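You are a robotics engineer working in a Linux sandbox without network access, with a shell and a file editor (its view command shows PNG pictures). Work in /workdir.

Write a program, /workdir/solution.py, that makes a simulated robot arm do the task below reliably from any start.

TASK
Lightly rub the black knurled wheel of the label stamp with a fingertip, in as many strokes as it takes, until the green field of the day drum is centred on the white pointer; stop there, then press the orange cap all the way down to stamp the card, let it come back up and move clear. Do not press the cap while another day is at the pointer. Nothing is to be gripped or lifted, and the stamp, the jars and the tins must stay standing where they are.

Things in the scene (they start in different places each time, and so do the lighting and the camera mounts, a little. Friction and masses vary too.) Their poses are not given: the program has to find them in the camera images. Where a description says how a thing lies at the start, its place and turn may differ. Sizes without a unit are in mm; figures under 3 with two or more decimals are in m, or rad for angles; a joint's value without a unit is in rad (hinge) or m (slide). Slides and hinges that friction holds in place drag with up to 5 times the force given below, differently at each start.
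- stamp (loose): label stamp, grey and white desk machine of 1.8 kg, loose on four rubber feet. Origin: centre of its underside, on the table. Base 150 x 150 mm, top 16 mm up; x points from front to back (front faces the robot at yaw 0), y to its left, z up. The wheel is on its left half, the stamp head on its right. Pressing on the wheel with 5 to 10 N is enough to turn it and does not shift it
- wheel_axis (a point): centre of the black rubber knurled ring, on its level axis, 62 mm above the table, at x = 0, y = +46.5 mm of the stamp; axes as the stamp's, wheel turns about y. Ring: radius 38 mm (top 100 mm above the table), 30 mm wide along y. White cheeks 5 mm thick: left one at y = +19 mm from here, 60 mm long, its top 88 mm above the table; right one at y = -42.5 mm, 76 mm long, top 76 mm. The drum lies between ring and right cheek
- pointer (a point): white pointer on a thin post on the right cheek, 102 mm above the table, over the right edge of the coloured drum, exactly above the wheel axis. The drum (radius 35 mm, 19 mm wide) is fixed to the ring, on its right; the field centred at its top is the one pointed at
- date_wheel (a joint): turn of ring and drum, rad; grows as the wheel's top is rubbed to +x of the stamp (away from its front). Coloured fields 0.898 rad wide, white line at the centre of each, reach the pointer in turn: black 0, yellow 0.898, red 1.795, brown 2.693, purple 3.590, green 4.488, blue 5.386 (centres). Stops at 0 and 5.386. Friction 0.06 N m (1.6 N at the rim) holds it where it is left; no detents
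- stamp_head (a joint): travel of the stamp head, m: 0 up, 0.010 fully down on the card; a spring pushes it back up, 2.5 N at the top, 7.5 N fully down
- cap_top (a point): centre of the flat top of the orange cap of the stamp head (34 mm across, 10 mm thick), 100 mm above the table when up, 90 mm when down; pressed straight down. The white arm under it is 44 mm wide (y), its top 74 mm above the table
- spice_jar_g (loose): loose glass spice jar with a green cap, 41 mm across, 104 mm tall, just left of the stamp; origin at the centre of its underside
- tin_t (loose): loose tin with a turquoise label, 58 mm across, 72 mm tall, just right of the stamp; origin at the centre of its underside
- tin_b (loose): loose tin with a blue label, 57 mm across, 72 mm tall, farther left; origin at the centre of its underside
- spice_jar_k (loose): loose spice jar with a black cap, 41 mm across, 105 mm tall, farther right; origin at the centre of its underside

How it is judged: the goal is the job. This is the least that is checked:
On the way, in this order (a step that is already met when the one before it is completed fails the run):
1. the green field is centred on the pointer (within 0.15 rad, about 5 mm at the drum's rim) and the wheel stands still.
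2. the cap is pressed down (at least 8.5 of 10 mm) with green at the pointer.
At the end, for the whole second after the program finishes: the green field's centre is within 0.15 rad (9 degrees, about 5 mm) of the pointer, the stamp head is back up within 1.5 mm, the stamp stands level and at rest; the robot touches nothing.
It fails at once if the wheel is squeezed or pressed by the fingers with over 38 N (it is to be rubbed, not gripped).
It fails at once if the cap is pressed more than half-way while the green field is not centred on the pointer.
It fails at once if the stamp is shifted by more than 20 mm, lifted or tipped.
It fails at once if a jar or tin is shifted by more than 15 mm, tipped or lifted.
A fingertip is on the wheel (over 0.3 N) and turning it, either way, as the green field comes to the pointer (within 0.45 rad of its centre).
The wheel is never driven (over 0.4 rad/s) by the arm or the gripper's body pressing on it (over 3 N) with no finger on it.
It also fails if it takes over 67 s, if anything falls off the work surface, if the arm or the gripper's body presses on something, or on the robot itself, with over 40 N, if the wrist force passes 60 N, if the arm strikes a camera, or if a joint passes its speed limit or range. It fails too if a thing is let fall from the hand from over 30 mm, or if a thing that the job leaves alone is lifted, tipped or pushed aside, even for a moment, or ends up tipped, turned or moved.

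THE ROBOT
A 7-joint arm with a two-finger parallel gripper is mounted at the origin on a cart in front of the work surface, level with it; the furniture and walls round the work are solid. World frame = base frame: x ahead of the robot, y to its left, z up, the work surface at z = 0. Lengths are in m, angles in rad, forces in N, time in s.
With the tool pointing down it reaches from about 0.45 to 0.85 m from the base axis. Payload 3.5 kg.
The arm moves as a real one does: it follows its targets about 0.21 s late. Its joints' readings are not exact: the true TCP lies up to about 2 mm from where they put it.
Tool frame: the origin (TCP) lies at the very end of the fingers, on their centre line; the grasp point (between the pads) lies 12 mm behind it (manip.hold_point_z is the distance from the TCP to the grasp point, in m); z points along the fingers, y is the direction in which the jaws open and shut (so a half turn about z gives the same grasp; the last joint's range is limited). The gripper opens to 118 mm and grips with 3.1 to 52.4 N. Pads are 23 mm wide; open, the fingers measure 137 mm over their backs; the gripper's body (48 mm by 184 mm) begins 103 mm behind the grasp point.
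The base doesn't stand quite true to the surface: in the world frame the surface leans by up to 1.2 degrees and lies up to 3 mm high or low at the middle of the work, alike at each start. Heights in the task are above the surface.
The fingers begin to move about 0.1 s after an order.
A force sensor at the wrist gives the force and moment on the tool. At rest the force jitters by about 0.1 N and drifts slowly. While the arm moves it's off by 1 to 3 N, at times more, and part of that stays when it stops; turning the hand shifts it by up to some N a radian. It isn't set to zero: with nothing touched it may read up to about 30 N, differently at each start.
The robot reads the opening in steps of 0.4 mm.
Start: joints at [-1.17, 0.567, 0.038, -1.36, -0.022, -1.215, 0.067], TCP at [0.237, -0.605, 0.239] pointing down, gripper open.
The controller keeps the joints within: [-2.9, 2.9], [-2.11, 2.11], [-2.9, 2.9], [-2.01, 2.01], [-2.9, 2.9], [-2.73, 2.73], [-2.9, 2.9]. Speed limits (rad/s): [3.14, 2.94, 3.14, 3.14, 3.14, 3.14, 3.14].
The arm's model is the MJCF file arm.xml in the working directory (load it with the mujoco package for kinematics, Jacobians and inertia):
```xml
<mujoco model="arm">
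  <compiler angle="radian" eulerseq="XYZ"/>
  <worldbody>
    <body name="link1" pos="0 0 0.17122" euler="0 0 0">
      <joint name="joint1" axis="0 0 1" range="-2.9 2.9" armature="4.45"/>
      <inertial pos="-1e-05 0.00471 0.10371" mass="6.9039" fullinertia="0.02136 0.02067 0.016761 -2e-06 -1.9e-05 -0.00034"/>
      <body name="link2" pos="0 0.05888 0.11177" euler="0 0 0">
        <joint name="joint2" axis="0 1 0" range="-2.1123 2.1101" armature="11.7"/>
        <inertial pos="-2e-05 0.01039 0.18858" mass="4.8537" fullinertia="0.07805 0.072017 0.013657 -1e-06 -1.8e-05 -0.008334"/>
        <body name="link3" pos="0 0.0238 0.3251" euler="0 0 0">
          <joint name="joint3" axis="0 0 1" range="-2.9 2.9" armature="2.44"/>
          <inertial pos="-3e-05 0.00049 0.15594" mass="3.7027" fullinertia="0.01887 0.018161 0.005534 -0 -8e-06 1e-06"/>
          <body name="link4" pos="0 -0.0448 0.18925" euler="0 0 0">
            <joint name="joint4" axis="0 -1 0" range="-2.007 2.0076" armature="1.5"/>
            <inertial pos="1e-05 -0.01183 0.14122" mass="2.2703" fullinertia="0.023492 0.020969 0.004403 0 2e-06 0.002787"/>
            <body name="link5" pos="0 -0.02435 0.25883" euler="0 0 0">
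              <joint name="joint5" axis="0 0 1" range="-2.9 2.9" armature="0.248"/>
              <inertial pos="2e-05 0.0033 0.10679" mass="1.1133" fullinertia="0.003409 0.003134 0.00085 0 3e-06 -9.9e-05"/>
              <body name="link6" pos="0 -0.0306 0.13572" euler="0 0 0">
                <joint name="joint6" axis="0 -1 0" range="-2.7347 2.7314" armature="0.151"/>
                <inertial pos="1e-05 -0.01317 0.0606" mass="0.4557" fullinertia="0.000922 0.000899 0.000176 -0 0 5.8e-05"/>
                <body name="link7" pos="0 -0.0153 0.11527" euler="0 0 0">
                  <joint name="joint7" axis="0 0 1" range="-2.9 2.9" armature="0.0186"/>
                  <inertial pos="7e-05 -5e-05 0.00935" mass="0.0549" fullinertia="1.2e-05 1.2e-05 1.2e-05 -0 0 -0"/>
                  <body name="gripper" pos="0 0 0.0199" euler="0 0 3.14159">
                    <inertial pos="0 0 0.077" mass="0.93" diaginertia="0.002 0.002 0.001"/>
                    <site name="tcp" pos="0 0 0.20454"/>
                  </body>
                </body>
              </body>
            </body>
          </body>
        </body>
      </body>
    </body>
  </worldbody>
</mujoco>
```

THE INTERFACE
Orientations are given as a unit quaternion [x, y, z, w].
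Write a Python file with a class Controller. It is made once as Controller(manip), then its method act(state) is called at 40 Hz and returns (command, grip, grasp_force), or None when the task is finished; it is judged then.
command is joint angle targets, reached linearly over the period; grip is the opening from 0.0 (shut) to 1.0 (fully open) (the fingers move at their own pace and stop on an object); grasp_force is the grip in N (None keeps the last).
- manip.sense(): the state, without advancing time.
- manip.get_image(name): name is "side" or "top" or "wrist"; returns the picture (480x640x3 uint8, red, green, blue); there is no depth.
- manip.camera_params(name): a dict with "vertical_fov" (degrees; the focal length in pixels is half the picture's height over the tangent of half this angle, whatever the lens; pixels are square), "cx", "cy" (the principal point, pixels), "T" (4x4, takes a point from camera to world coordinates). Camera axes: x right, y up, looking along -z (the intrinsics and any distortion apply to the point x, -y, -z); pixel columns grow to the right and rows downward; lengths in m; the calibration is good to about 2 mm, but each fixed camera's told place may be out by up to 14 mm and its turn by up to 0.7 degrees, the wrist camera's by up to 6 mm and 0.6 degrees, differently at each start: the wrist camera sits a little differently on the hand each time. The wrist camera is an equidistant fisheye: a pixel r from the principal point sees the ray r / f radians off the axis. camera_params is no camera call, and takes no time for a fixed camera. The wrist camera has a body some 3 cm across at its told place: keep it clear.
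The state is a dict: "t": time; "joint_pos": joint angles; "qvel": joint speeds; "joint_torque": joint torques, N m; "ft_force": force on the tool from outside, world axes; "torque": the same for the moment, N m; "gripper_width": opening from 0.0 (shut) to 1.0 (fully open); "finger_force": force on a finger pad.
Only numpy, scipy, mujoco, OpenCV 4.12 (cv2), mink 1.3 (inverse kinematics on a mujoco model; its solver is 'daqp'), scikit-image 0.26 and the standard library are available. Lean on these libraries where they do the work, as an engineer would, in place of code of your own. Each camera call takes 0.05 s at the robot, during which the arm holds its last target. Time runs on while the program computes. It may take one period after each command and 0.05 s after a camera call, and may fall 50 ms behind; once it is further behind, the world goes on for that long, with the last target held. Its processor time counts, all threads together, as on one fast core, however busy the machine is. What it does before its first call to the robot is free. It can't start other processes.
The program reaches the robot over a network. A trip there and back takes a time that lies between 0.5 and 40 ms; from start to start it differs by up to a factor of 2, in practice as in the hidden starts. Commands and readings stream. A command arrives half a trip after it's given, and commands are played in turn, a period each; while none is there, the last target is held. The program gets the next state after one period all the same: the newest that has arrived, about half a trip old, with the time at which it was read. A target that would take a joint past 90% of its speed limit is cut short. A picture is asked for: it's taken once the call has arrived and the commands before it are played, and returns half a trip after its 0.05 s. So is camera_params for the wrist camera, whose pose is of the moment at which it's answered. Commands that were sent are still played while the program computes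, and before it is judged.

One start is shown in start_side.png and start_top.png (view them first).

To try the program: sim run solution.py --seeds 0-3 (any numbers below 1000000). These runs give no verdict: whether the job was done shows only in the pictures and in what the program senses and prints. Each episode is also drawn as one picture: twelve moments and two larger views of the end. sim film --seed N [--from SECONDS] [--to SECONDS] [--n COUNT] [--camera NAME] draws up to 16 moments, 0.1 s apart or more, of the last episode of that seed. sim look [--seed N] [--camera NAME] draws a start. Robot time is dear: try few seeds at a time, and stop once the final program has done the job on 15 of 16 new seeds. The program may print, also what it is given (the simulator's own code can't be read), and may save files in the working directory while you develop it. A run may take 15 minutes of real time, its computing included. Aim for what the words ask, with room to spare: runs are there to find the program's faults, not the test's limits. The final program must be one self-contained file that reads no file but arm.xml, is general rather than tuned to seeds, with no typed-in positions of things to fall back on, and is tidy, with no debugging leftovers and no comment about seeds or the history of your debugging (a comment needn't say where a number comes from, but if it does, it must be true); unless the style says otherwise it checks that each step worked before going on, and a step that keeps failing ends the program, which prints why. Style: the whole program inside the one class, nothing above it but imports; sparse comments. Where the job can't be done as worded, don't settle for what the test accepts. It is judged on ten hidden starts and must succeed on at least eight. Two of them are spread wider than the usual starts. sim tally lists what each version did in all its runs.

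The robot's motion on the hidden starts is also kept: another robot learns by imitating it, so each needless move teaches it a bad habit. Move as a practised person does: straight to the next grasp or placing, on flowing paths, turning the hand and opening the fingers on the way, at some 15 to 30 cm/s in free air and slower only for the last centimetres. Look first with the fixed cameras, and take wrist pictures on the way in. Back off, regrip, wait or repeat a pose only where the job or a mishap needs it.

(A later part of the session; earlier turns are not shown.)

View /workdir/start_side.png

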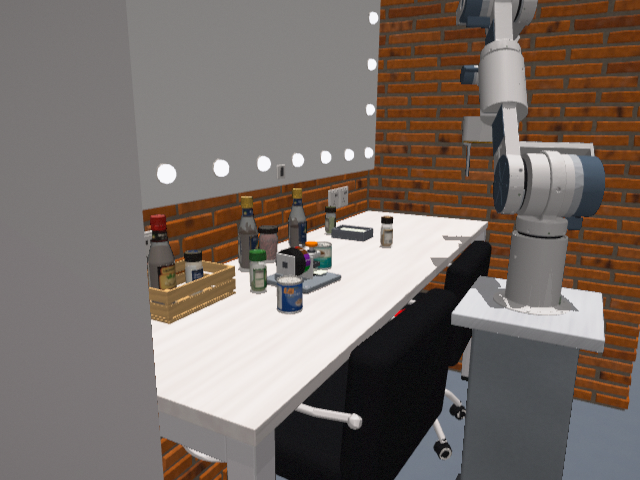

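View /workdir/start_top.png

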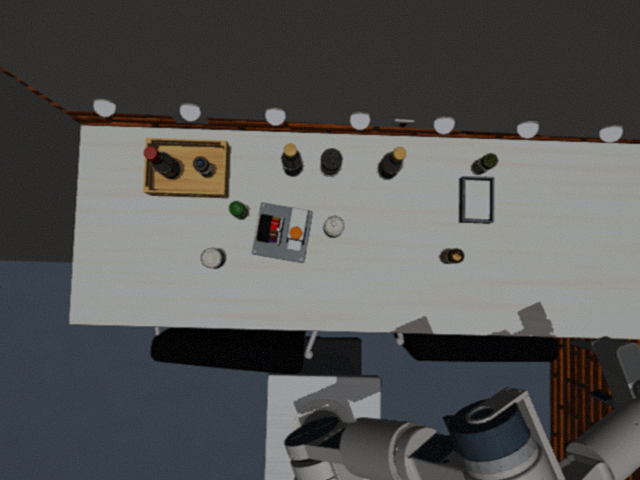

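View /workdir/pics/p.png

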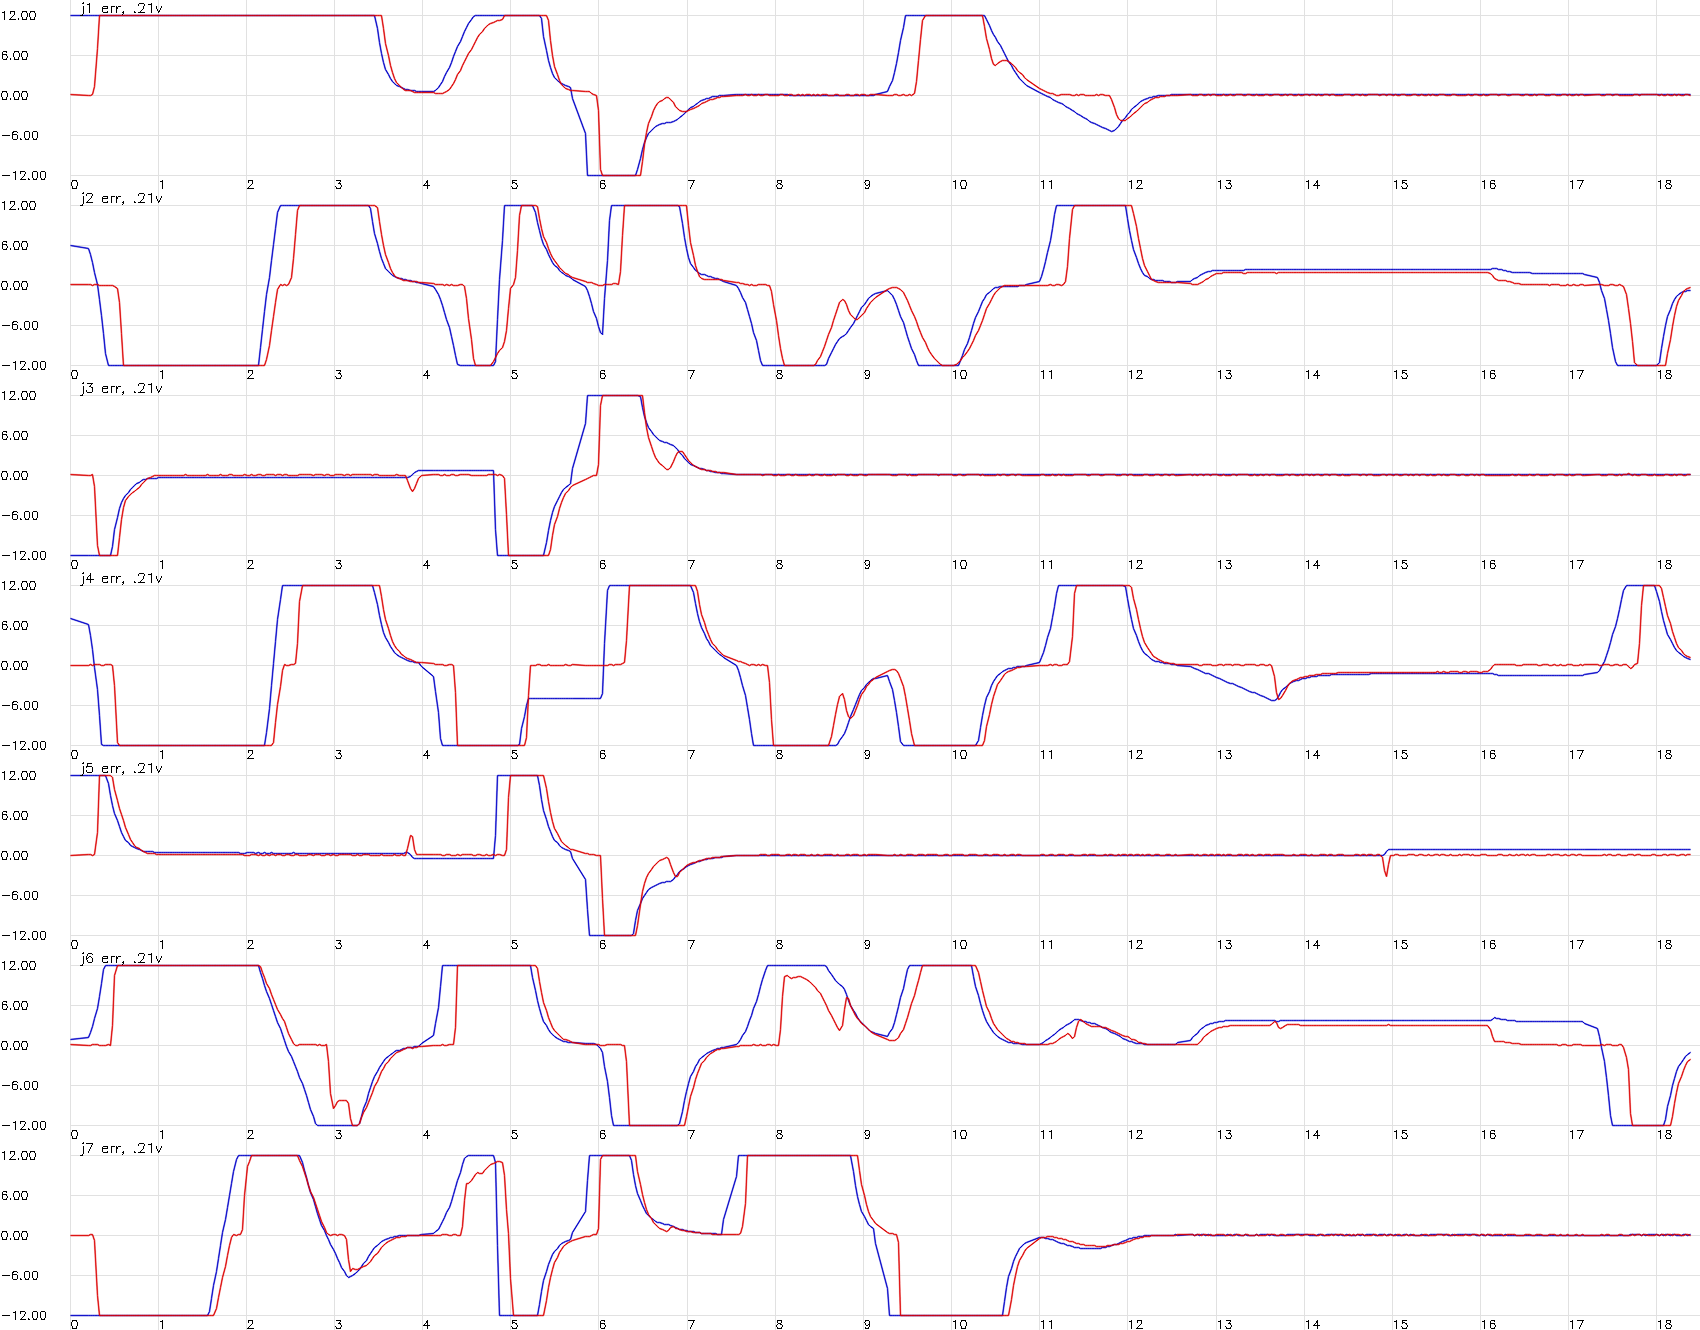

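```bash
cd /workdir; cat > dev/v2.py <<'E'
import pickle,glob,cv2,numpy as np
d=pickle.load(open('data/e1799220111244.pkl','rb'))
Z=lambda im,x,y,w,h,s:cv2.resize(im[y:y+h,x:x+w],None,fx=s,fy=s,interpolation=cv2.INTER_CUBIC)
G=lambda im:(255*(im/255.)**.65).astype(np.uint8)
cv2.imwrite('pics/w.png',G(np.hstack([Z(d['pics'][6]['im'],280,70,240,330,4),Z(d['pics'][8]['im'],280,70,240,330,4)]))[...,::-1])
r=[]
for fn in sorted(glob.glob('data/g*.pkl')):
    im=pickle.load(open(fn,'rb'))['wrist']; r.append(np.vstack([Z(im,160,245,80,160,4),Z(im,450,245,80,160,4)]))
cv2.imwrite('pics/w2.png',G(np.hstack(r))[...,::-1])
E
python dev/v2.py
```

View /workdir/pics/w.png

View /workdir/pics/w2.png

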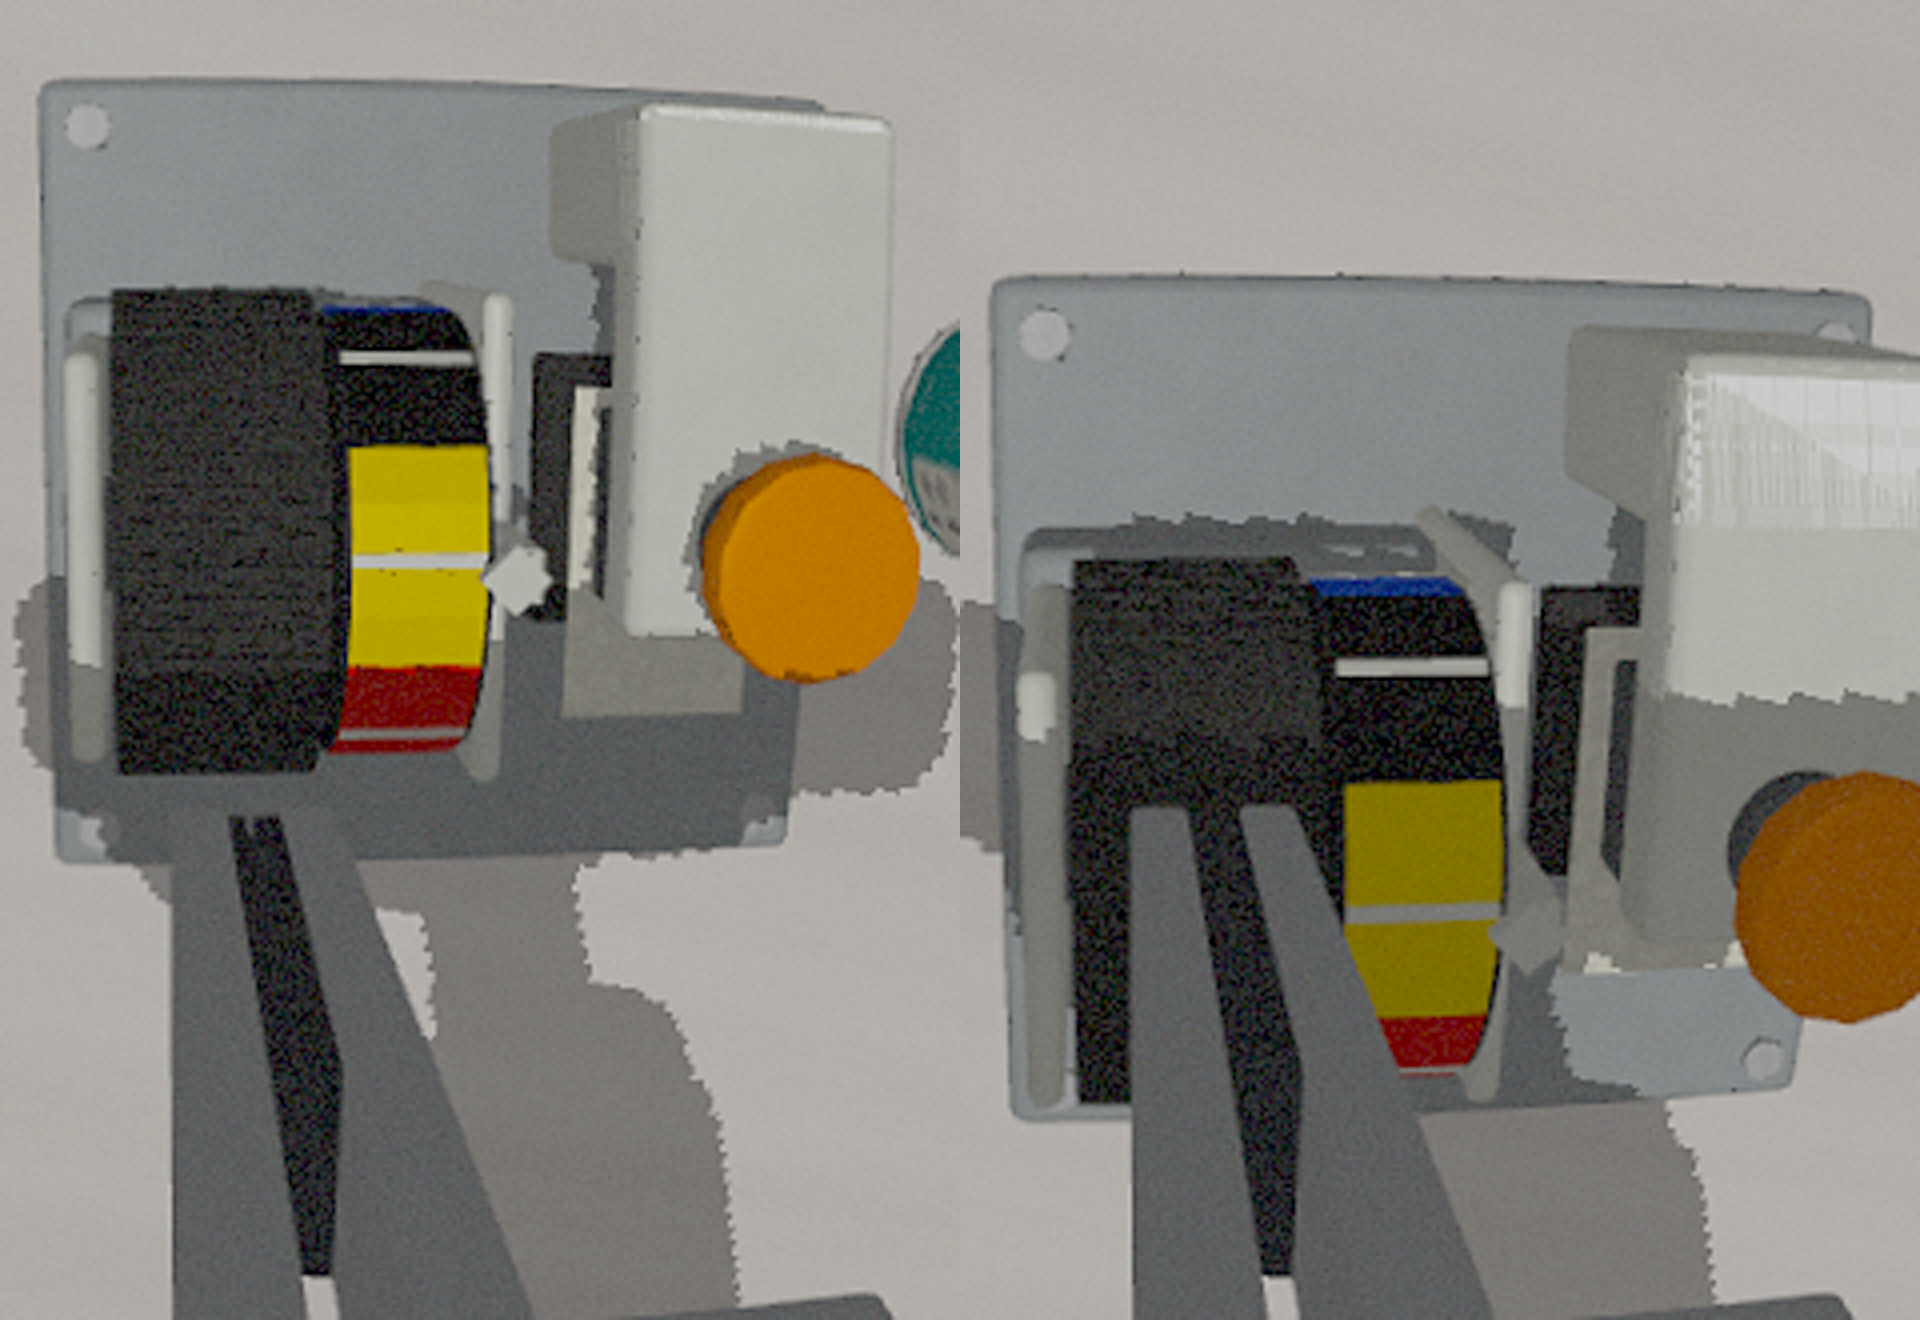

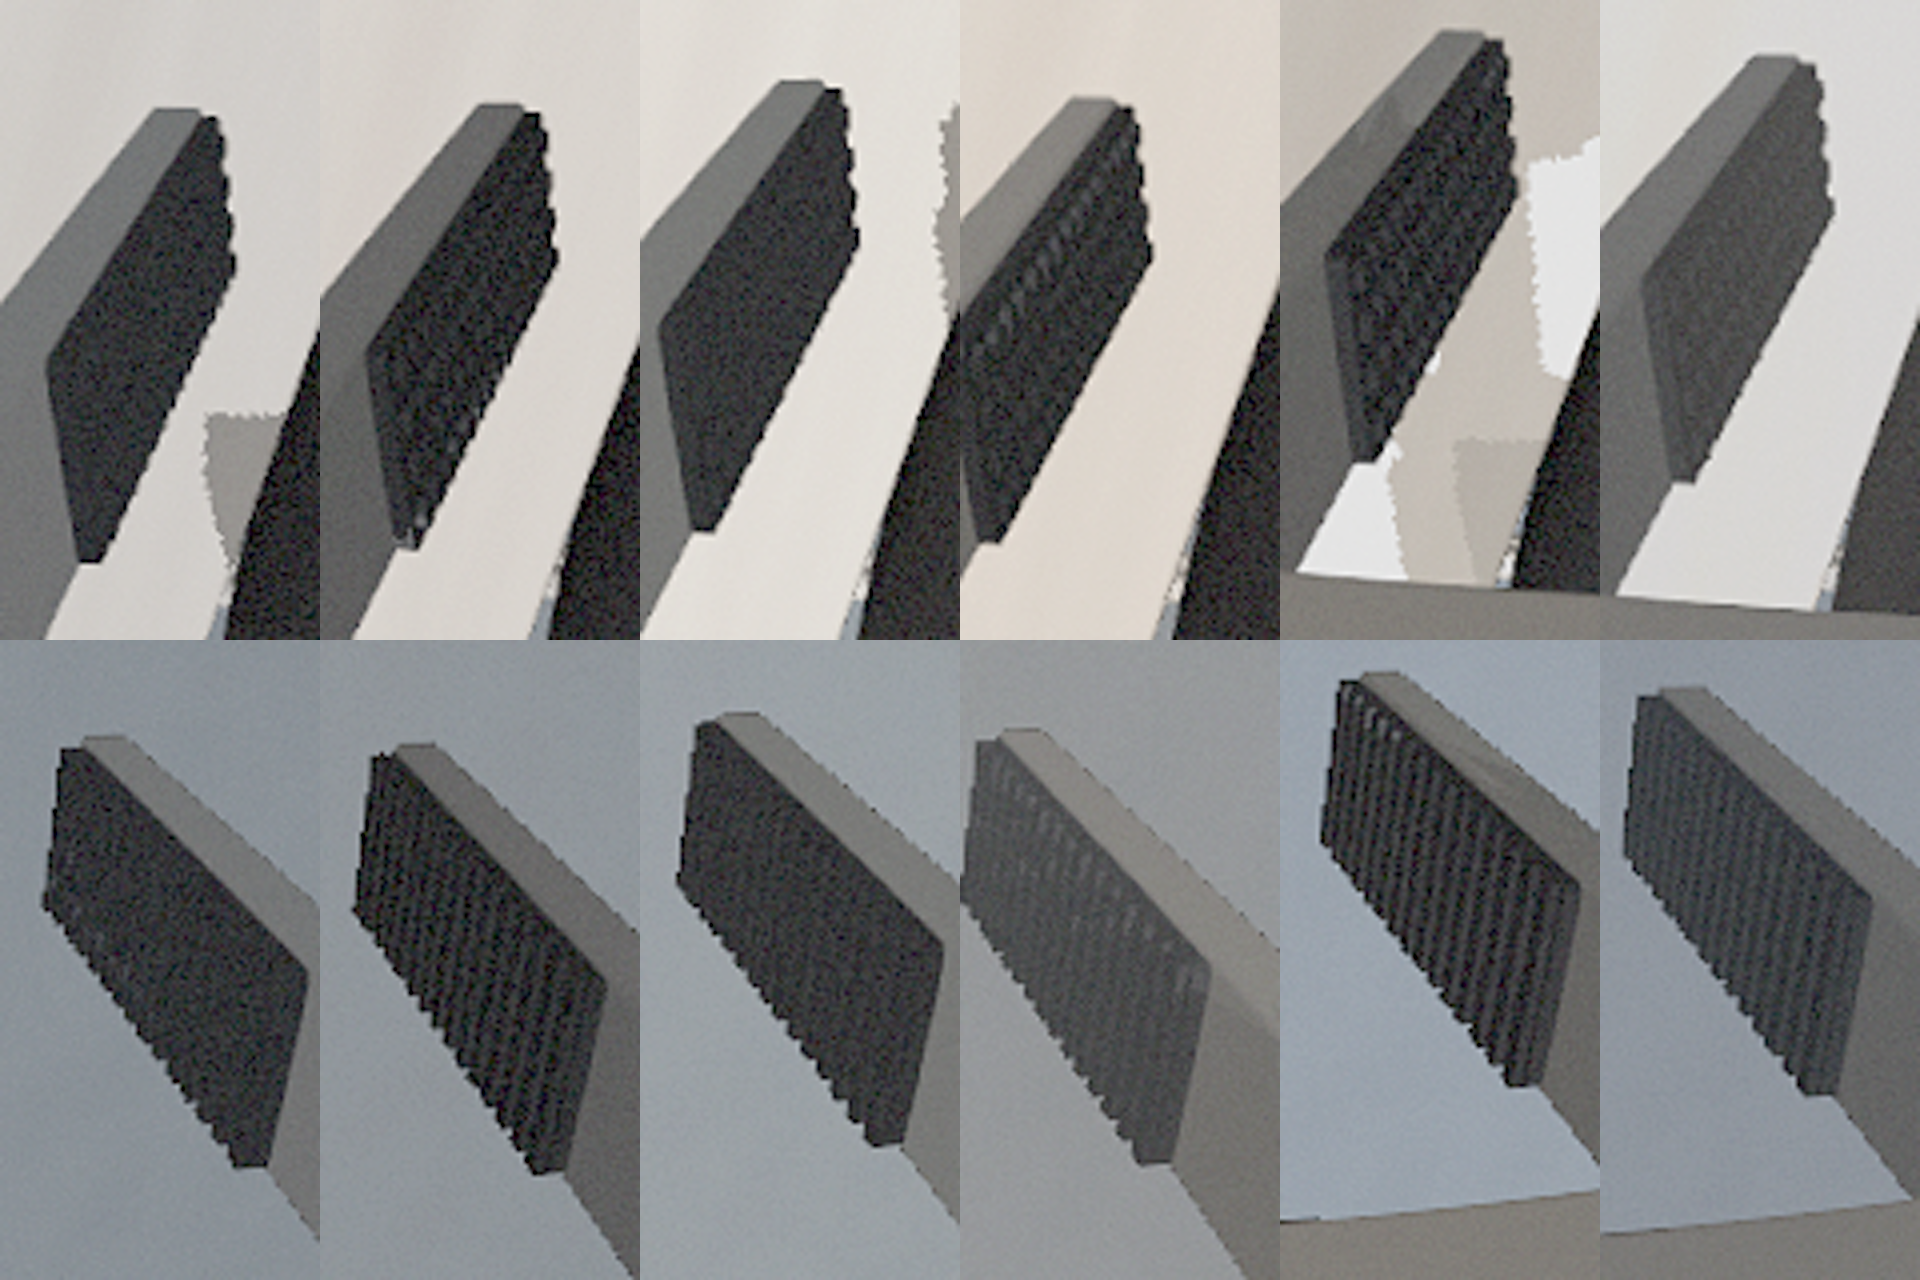

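```bash
cd /workdir; cat > dev/common.py <<'E'
import pickle,glob,cv2,numpy as np,mujoco
from scipy.spatial.transform import Rotation as Rot
from scipy.optimize import least_squares
np.set_printoptions(precision=4,suppress=True,linewidth=170)
m=mujoco.MjModel.from_xml_path('/workdir/arm.xml');D=mujoco.MjData(m)
def fk(q):
    D.qpos[:]=q;mujoco.mj_kinematics(m,D);T=np.eye(4);T[:3,:3]=D.site_xmat[0].reshape(3,3);T[:3,3]=D.site_xpos[0];return T
def se3(v):
    T=np.eye(4);T[:3,:3]=Rot.from_rotvec(v[3:6]).as_matrix();T[:3,3]=v[:3];return T
def fish(X,T,P):
    c=((X-T[:3,3])@T[:3,:3])*[1,-1,-1];f=240/np.tan(np.radians(P['vertical_fov'])/2)
    r=np.hypot(c[...,0],c[...,1])+1e-12;return c[...,:2]*(f*np.arctan2(r,c[...,2])/r)[...,None]+[P['cx'],P['cy']]
def ray(uv,T,P):
    f=240/np.tan(np.radians(P['vertical_fov'])/2);d=(np.array(uv,float)-[P['cx'],P['cy']])/f;a=np.linalg.norm(d)
    return T[:3,:3]@(np.r_[d/a*np.sin(a),np.cos(a)]*[1,-1,-1])
def hit(uv,T,P,ax,val):
    d=ray(uv,T,P);return T[:3,3]+d*(val-T[ax,3])/d[ax]
E
cat > dev/c0.py <<'E'
import sys;sys.path.insert(0,'dev');from common import *
d=pickle.load(open('data/e1799220111244.pkl','rb'));p=d['pics'][6];P=p['P'];T=P['T']
z=lambda x,y:(280+(x+.5)/4-.5,70+(y+.5)/4-.5)
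c=[hit(z(*u),T,P,2,.016) for u in((40,82),(57,863),(788,846))]
ex=c[0]-c[1];print(np.linalg.norm(ex),np.linalg.norm(c[1]-c[2]));yaw=np.arctan2(ex[1],ex[0]);o=(c[0]+c[2])/2
S=se3([o[0],o[1],0,0,0,yaw]);print(o,yaw);Ts=np.linalg.inv(S)@T;print(Ts[:3,3])
for n,u,h in(('screw',(87,127),.016),('screw',(765,828),.016),('cap',(818,572),.1),('ptr',(518,580),.102),('drumL',(351,562),.097),('drumR',(488,560),.097),('arm',(640,105),.074),('arm',(890,120),.074),('arm',(622,633),.074),('ringL',(108,560),.1),('card',(740,712),.018),('card',(563,716),.018)):
    print(n,hit(z(*u),Ts,P,2,h)*1e3)
g=d['pics'][1];H=np.linalg.inv(fk(g['st']['joint_pos']))@g['P']['T']
for fn in sorted(glob.glob('data/g*.pkl'))[:1]:
  for u in((216,116),(236,268),(100,562),(60,360)): print(hit((160+(u[0]+.5)/4-.5,245+(u[1]+.5)/4-.5),H,P,1,-.059)*1e3)
  for u in((62,748),(42,905),(235,1166),(292,975)): print(hit((450+(u[0]+.5)/4-.5,245+(u[1]-640+.5)/4-.5),H,P,1,.059)*1e3)
E
python dev/c0.py
```

```text
0.14967028300055424 0.15068773507076097
[0.4997 0.07   0.016 ] 0.22842229977226464
[0.0499 0.0577 0.3256]
screw [66.5799 66.9351 16.    ]
screw [-70.8254 -69.6292  16.    ]
cap [  1.1067 -39.8562 100.    ]
ptr [  0.5794   5.9937 102.    ]
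drumL [ 2.2246 28.7748 97.    ]
drumR [ 2.3799  9.2951 97.    ]
arm [ 68.1315 -18.3229  74.    ]
arm [ 68.4414 -60.5978  74.    ]
arm [-14.2809 -17.9198  74.    ]
ringL [  3.4637  62.4722 100.    ]
card [-45.0748 -60.7706  18.    ]
card [-45.1063 -23.7324  18.    ]
[  6.6514 -59.      -4.2329]
[-14.6128 -59.      -0.8063]
[-15.3247 -59.     -62.9599]
[  6.8634 -59.     -64.7694]
[ 8.1946 59.     -7.0687]
[-12.2653  59.      -6.9518]
[-11.5612  59.     -66.3452]
[  9.6698  59.     -68.8529]
```

```bash
cd /workdir; cat >> dev/common.py <<'E'
def seg(a,b,n,pol):
    a,b=np.array(a,float),np.array(b,float);u=(np.arange(n)[:,None]+.5)/n
    return np.c_[a+(b-a)*u,np.tile((b-a)/np.linalg.norm(b-a),(n,1)),np.tile(pol,(n,1))]
def find(im,uv,nrm,pol,reach):
    k=np.arange(-reach-1,reach+2.);t=nrm[:,::-1]*[1,-1]
    pr=0
    for o in(-1,0,1):
        g=(uv[:,None]+nrm[:,None]*k[:,None]+o*t[:,None]).astype(np.float32)
        pr=pr+cv2.remap(im,g,None,cv2.INTER_LINEAR,borderMode=cv2.BORDER_REPLICATE)/3
    d=pr[:,2:]-pr[:,:-2]
    s=np.where(np.any(pol,1)[:,None],np.einsum('nkc,nc->nk',d,pol),np.linalg.norm(d,axis=2))
    i=np.clip((s*np.exp(-.5*(k[1:-1]/reach)**2)).argmax(1),1,2*reach-1);r=np.arange(len(s))
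    a,b,c=s[r,i-1],s[r,i],s[r,i+1]
    off=i-reach+np.clip(.5*(c-a)/np.maximum(2*b-a-c,1e-6),-1,1)
    return uv+nrm*off[:,None],b
def draw(im,pts,box,s=4):
    x,y,w,h=box;o=cv2.resize((255*(im[y:y+h,x:x+w]/255.)**.65).astype(np.uint8),None,fx=s,fy=s,interpolation=cv2.INTER_CUBIC)
    for P,c in pts:
        for u in P: cv2.circle(o,tuple(np.round((u-[x,y]+.5)*s-.5).astype(int).tolist()),2,c,-1)
    return o
E
cat > dev/c1.py <<'E'
import sys;sys.path.insert(0,'dev');from common import *
d=pickle.load(open('data/e1799220111244.pkl','rb'));pics=d['pics'][2:8]
g=d['pics'][1];P=g['P'];H0=np.linalg.inv(fk(g['st']['joint_pos']))@P['T']
print(H0)
N=[0,0,0]
def model(G,cam):
    cx,cy,cr,dr,sc,R,b=G;E=[]
    cs=[(b,b),(-b,b),(-b,-b),(b,-b)]
    E+=[seg((b,-20,16 if cam[0]<75 else 3),(b,70,16 if cam[0]<75 else 3),14,N),seg((70,b,16),(-70,b,16),14,N),seg((-b,70,16),(-b,-70,16),14,N)]
    a=np.linspace(0,2*np.pi,28,endpoint=False);c,s=np.cos(a),np.sin(a)
    z=np.where(c*(cam[0]-cx)+s*(cam[1]-cy)>0,90,100)
    E+=[np.c_[cx+cr*c,cy+cr*s,z,-s,c,0*a,np.zeros((28,3))]]
    mid=np.arctan2(cam[0],cam[2]-62);half=np.arccos(38/np.hypot(cam[0],cam[2]-62))
    for a in(mid-half,mid+half): E+=[seg((R*np.sin(a),33,62+R*np.cos(a)),(R*np.sin(a),60,62+R*np.cos(a)),8,N)]
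    a=mid+np.linspace(-1.1,1.1,16);c,s=np.cos(a),np.sin(a)
    E+=[np.c_[38*s,61.5+0*a,62+38*c,c,0*a,-s,np.zeros((16,3))],np.c_[35*s,dr+0*a,62+35*c,c,0*a,-s,np.zeros((16,3))]]
    a=np.linspace(0,2*np.pi,8,endpoint=False);c,s=np.cos(a),np.sin(a)
    for sx,sy in((1,1),(-1,1),(-1,-1)): E+=[np.c_[sx*sc+4*c,sy*sc+4*s,16.5+0*a,-s,c,0*a,np.zeros((8,3))]]
    E=np.vstack(E);E[:,:3]*=1e-3;return E
x=np.r_[np.zeros(6),.4997,.070,0,0,0,.2284, 0,-41,17,9.5,67,38,75]
Fk=[fk(p['st']['joint_pos']) for p in pics];ims=[np.sqrt(p['im'].astype(np.float32)) for p in pics]
def view(x,i):
    T=np.linalg.inv(se3(x[6:12]))@Fk[i]@H0@se3(x[:6]);return T,model(x[12:],cams[i])
for it,reach in enumerate((12,12,8,8,5,3,3,2)):
    cams=[(np.linalg.inv(se3(x[6:12]))@F@H0@se3(x[:6]))[:3,3]*1e3 for F in Fk];M=[]
    for i in range(len(pics)):
        T,E=view(x,i);uv=fish(E[:,:3],T,P);t=fish(E[:,:3]+1e-4*E[:,3:6],T,P)-uv;n=t[:,::-1]*[1,-1];n/=np.linalg.norm(n,axis=1)[:,None]
        q,s=find(ims[i],uv,n,E[:,6:],reach);M.append((q,n,np.clip(s-.5,0,1)))
    def f(y):
        r=[]
        for i,(q,n,w) in enumerate(M):
            T,E=view(y,i);r.append(w*((fish(E[:,:3],T,P)-q)*n).sum(1))
        return np.concatenate(r+[y[:3]/.005,y[3:6]/.01,(y[12:]-x[12:])*(1 if it>3 else 30)])
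    r=least_squares(f,x,loss='cauchy',f_scale=reach/4,x_scale='jac');x=r.x
    print(x[:3]*1e3,np.degrees(x[3:6]),x[6:9]*1e3,np.degrees(x[9:12]),x[12:],np.median(abs(r.fun)))
np.save('data/H0true.npy',H0@se3(x[:6]));print(H0@se3(x[:6]))
o=[]
for i in range(6):
    T,E=view(x,i);uv=fish(E[:,:3],T,P);c=fish(np.array([0,0,.05]),T,P).astype(int)
    o.append(draw(pics[i]['im'],[(M[i][0],(0,255,0)),(uv,(255,0,255))],(c[0]-120,max(c[1]-120,0),240,240),3))
cv2.imwrite('pics/w.png',np.vstack([np.hstack(o[:3]),np.hstack(o[3:])])[...,::-1])
H=H0@se3(x[:6])
for u in((216,116),(236,268),(100,562),(60,360)): print(hit((160+(u[0]+.5)/4-.5,245+(u[1]+.5)/4-.5),H,P,1,-.059)*1e3)
for u in((62,748),(42,905),(235,1166),(292,975)): print(hit((450+(u[0]+.5)/4-.5,245+(u[1]-640+.5)/4-.5),H,P,1,.059)*1e3)
E
python dev/c1.py
```

View /workdir/pics/w.png

```text
[[ 0.0005  0.9695  0.2452  0.0743]
 [ 1.     -0.0003 -0.001  -0.012 ]
 [-0.0009  0.2452 -0.9695 -0.1856]
 [ 0.      0.      0.      1.    ]]
[-1.4398  1.971   2.5623] [ 0.0611 -0.3124 -0.2259] [502.7352  70.6842   3.423 ] [-0.4864  0.0417 12.9601] [  0.0125 -40.9469  16.1417   8.0428  70.2127  38.0253  75.0042] 0.5065175690907499
[-2.4079  2.621   2.6337] [ 0.0771 -0.3884 -0.2147] [503.3295  71.5044   3.4175] [-0.4497  0.0221 12.9709] [  0.0287 -40.9123  16.1477   8.0451  70.8944  38.0502  74.9954] 0.40908921360054984
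[-2.4022  2.7294  2.7779] [ 0.0927 -0.3489 -0.2357] [503.5048  71.7628   3.5565] [-0.4098 -0.0046 12.9513] [  0.0453 -40.8925  16.1508   8.0652  70.9007  38.0729  74.9887] 0.3488947192813408
[-2.3839  2.7576  2.7646] [ 0.0851 -0.35   -0.2366] [503.4884  71.7314   3.5528] [-0.407  -0.0002 12.9397] [  0.0611 -40.8736  16.1537   8.0827  70.9069  38.0904  74.9824] 0.32569545659175336
[-1.8171  2.8608  0.8824] [ 0.1221 -0.2501 -0.2396] [503.4673  71.8058   2.5111] [-0.0923 -0.1467 12.8186] [  0.4453 -40.2935  16.0801   8.5636  70.8469  38.0796  74.7923] 0.2633133308572977
[-1.8356  2.6926  0.5659] [ 0.1786 -0.2468 -0.2332] [503.5399  71.8923   2.3158] [-0.0235 -0.1648 12.82  ] [  0.4353 -40.1975  16.0616   8.6893  70.8406  38.0633  74.7722] 0.22168398029219122
[-1.859   2.6952  0.5855] [ 0.1813 -0.2504 -0.2352] [503.5587  71.8926   2.3376] [-0.0254 -0.1586 12.8261] [  0.4208 -40.19    16.0609   8.7119  70.8323  38.061   74.7761] 0.21418209833297935
[-1.8114  2.6753  0.3515] [ 0.1968 -0.2419 -0.2245] [503.5746  71.9009   2.1093] [-0.0097 -0.163  12.8441] [  0.3995 -40.1725  16.0506   8.7074  70.7818  38.0556  74.7783] 0.19101974736494431
[[-0.0023  0.9703  0.2419  0.077 ]
 [ 1.      0.0036 -0.0052 -0.0138]
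 [-0.0059  0.2419 -0.9703 -0.1853]
 [ 0.      0.      0.      1.    ]]
[ 11.646  -59.      -7.6934]
[ -9.0337 -59.      -4.4361]
[ -9.3473 -59.     -65.8965]
[ 12.0785 -59.     -67.5933]
[10.2888 59.     -4.1651]
[-10.5504  59.      -3.8338]
[-10.4064  59.     -63.6741]
[ 11.2884  59.     -66.3836]
```

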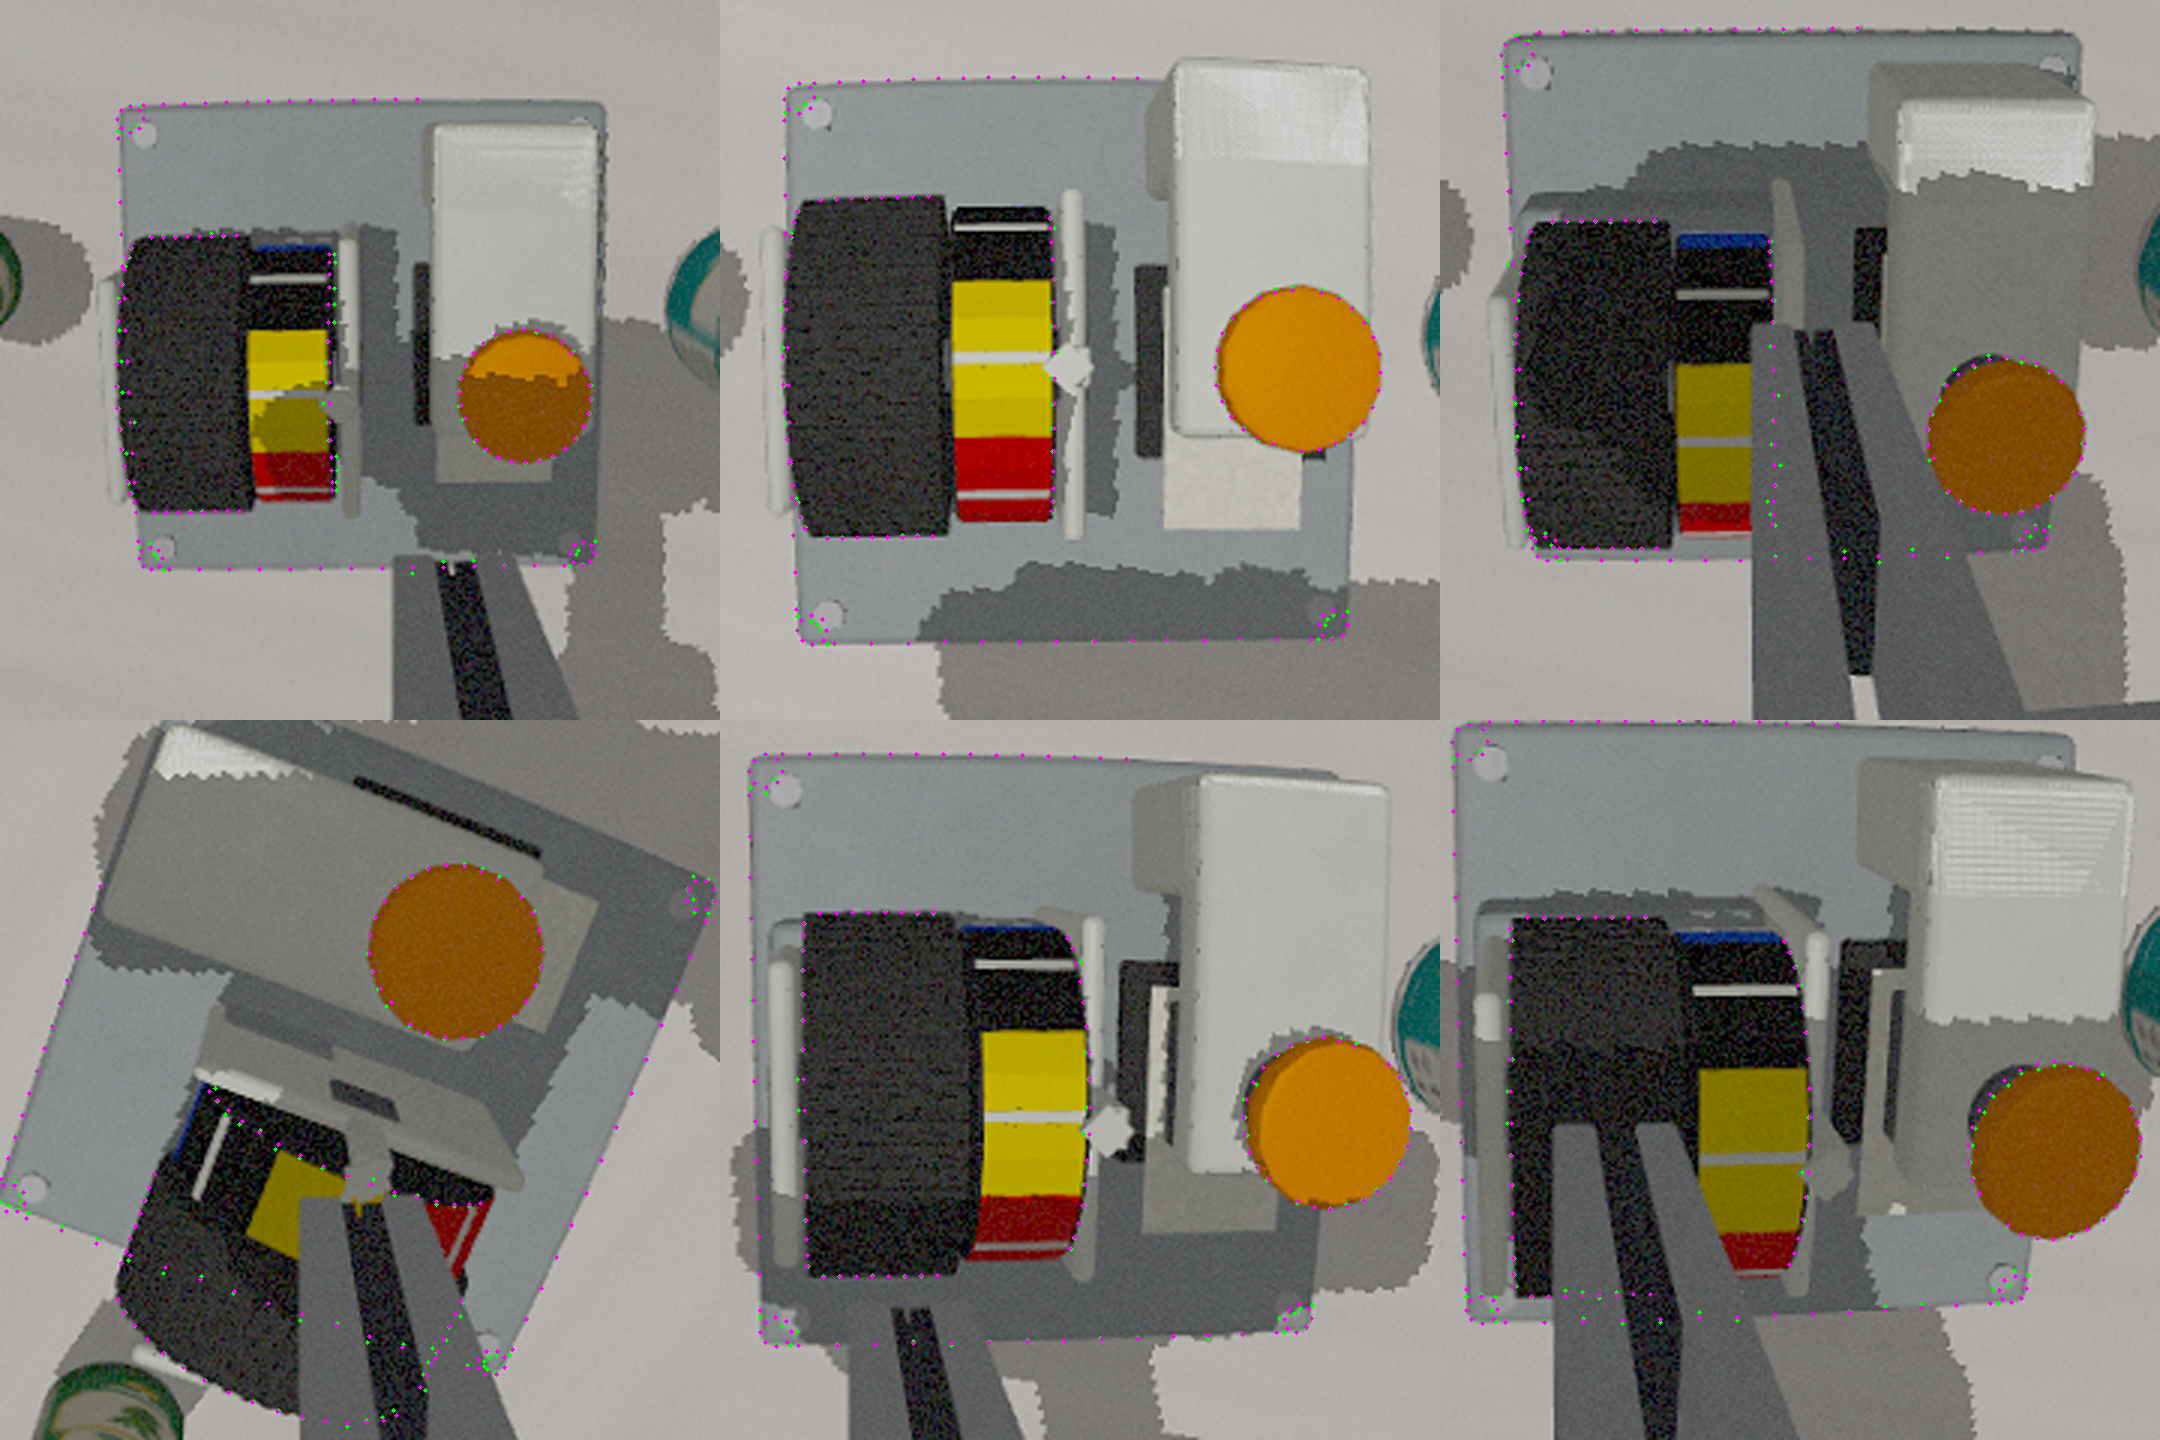

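```bash
cd /workdir; cat > dev/c2.py <<'E'
import sys;sys.path.insert(0,'dev');from common import *
G=[pickle.load(open(f,'rb')) for f in sorted(glob.glob('data/g*.pkl'))];P=G[0]['wrist_p']
H0=np.linalg.inv(fk(G[0]['s']['joint_pos']))@P['T'];Ht=np.load('data/H0true.npy');Ht[2,3]+=.0012
d0=np.linalg.inv(H0)@Ht;x0=np.r_[d0[:3,3],Rot.from_matrix(d0[:3,:3]).as_rotvec()]
def model(g):
    e,xb,xf,L,e2=g;E=[]
    for s in(-1,1):
        p=np.ones(3)*s/3**.5;y,yb=59*s,62*s
        E+=[seg((9,y,-e),(-9,y,-e),12,p),seg((-xb,y,-6),(-xb,y,-58),24,p),seg((xf,yb,-58),(xf,yb,-6),16,p),seg((-9,yb,-L),(9,yb,-L),8,p),seg((e2,66*s,0),(e2,63*s,0),3,p)]
    E=np.vstack(E);E[:,:3]*=1e-3;return E
n=len(G);x=np.r_[np.zeros(6*n),3,10.5,11,62,11]
ims=[np.sqrt(g['wrist'].astype(np.float32)) for g in G]
def pr(x,i):
    T=H0@se3(x[6*i:6*i+6]);E=model(x[6*n:]);uv=fish(E[:,:3],T,P);t=fish(E[:,:3]+1e-4*E[:,3:6],T,P)-uv;nn=t[:,::-1]*[1,-1];return E,uv,nn/np.linalg.norm(nn,axis=1)[:,None]
for i in range(n):
    best=[]
    for a in np.arange(-9,9.1,1.5):
      for b in np.arange(-9,9.1,1.5):
        x[6*i:6*i+2]=a/1e3,b/1e3;E,uv,nn=pr(x,i);S=lambda u:cv2.remap(ims[i],u[None].astype(np.float32),None,1)[0]
        best.append((((S(uv+3*nn)-S(uv-3*nn))*E[:,6:]).sum(),a,b))
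    print(max(best),min(best));x[6*i:6*i+2]=np.array(max(best)[1:])/1e3
for it,reach in enumerate((8,6,4,3,3)):
    M=[]
    for i in range(n):
        E,uv,nn=pr(x,i);q,s=find(ims[i],uv,nn,E[:,6:],reach);M.append((q,nn,np.clip(s-.5,0,1)))
    def f(y):
        r=[w*((pr(y,i)[1]-q)*nn).sum(1) for i,(q,nn,w) in enumerate(M)]
        c=y[:6*n].reshape(n,6)
        return np.concatenate(r+[(c/[.004,.004,.004,.005,.005,.005]).ravel()]+[(c[0]-x0)/[.001,.001,.001,.002,.002,.002]]*50)
    r=least_squares(f,x,loss='cauchy',f_scale=reach/4,x_scale='jac');x=r.x
print(x[6*n:],np.median(abs(r.fun[:126*n])));print(x0*[1e3,1e3,1e3,57.3,57.3,57.3]);print(x[:6*n].reshape(n,6)*[1e3,1e3,1e3,57.3,57.3,57.3])
o=[np.vstack([draw(G[i]['wrist'],[(M[i][0],(0,255,0)),(pr(x,i)[1],(255,0,255))],(u,245,80,160),4) for u in(160,450)]) for i in range(n)]
cv2.imwrite('pics/w.png',np.hstack(o)[...,::-1])
E
python dev/c2.py
```

View /workdir/pics/w.png

```text
(np.float64(108.80191759085727), np.float64(9.0), np.float64(-7.5)) (np.float64(-1264.475428103433), np.float64(-1.5), np.float64(3.0))
(np.float64(109.83303634144745), np.float64(7.5), np.float64(-9.0)) (np.float64(-1361.47915608596), np.float64(0.0), np.float64(4.5))
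(np.float64(342.88519997307736), np.float64(-9.0), np.float64(9.0)) (np.float64(-1170.8485845287519), np.float64(0.0), np.float64(0.0))
(np.float64(470.4933773200878), np.float64(-9.0), np.float64(7.5)) (np.float64(-1208.090808727736), np.float64(4.5), np.float64(3.0))
(np.float64(498.8410501475006), np.float64(-9.0), np.float64(9.0)) (np.float64(-1148.4204496106959), np.float64(-1.5), np.float64(-4.5))
(np.float64(74.24490669761798), np.float64(-9.0), np.float64(9.0)) (np.float64(-894.7861842864314), np.float64(0.0), np.float64(-1.5))
[ 0.5919 -2.1019 26.8707 54.2696 29.0448] 0.0
[-1.8104  2.9683 -0.8142  0.1965 -0.2419 -0.2247]
[[  6.559    2.9627  -0.8097   0.1958  -0.2443  -0.2229]
 [  7.9117   5.3006  -6.0789   0.0576   0.0094   0.0923]
 [-14.8477  21.6994  -1.1741   0.0146  -1.44     0.0376]
 [-13.4942  17.64    -0.4973  -0.0077  -0.7792  -0.0063]
 [ -7.0096  25.7161  -5.2412   0.1109   0.1091  -1.238 ]
 [-10.7829  21.9458   1.1472  -0.0507  -0.0603   0.0229]]
```

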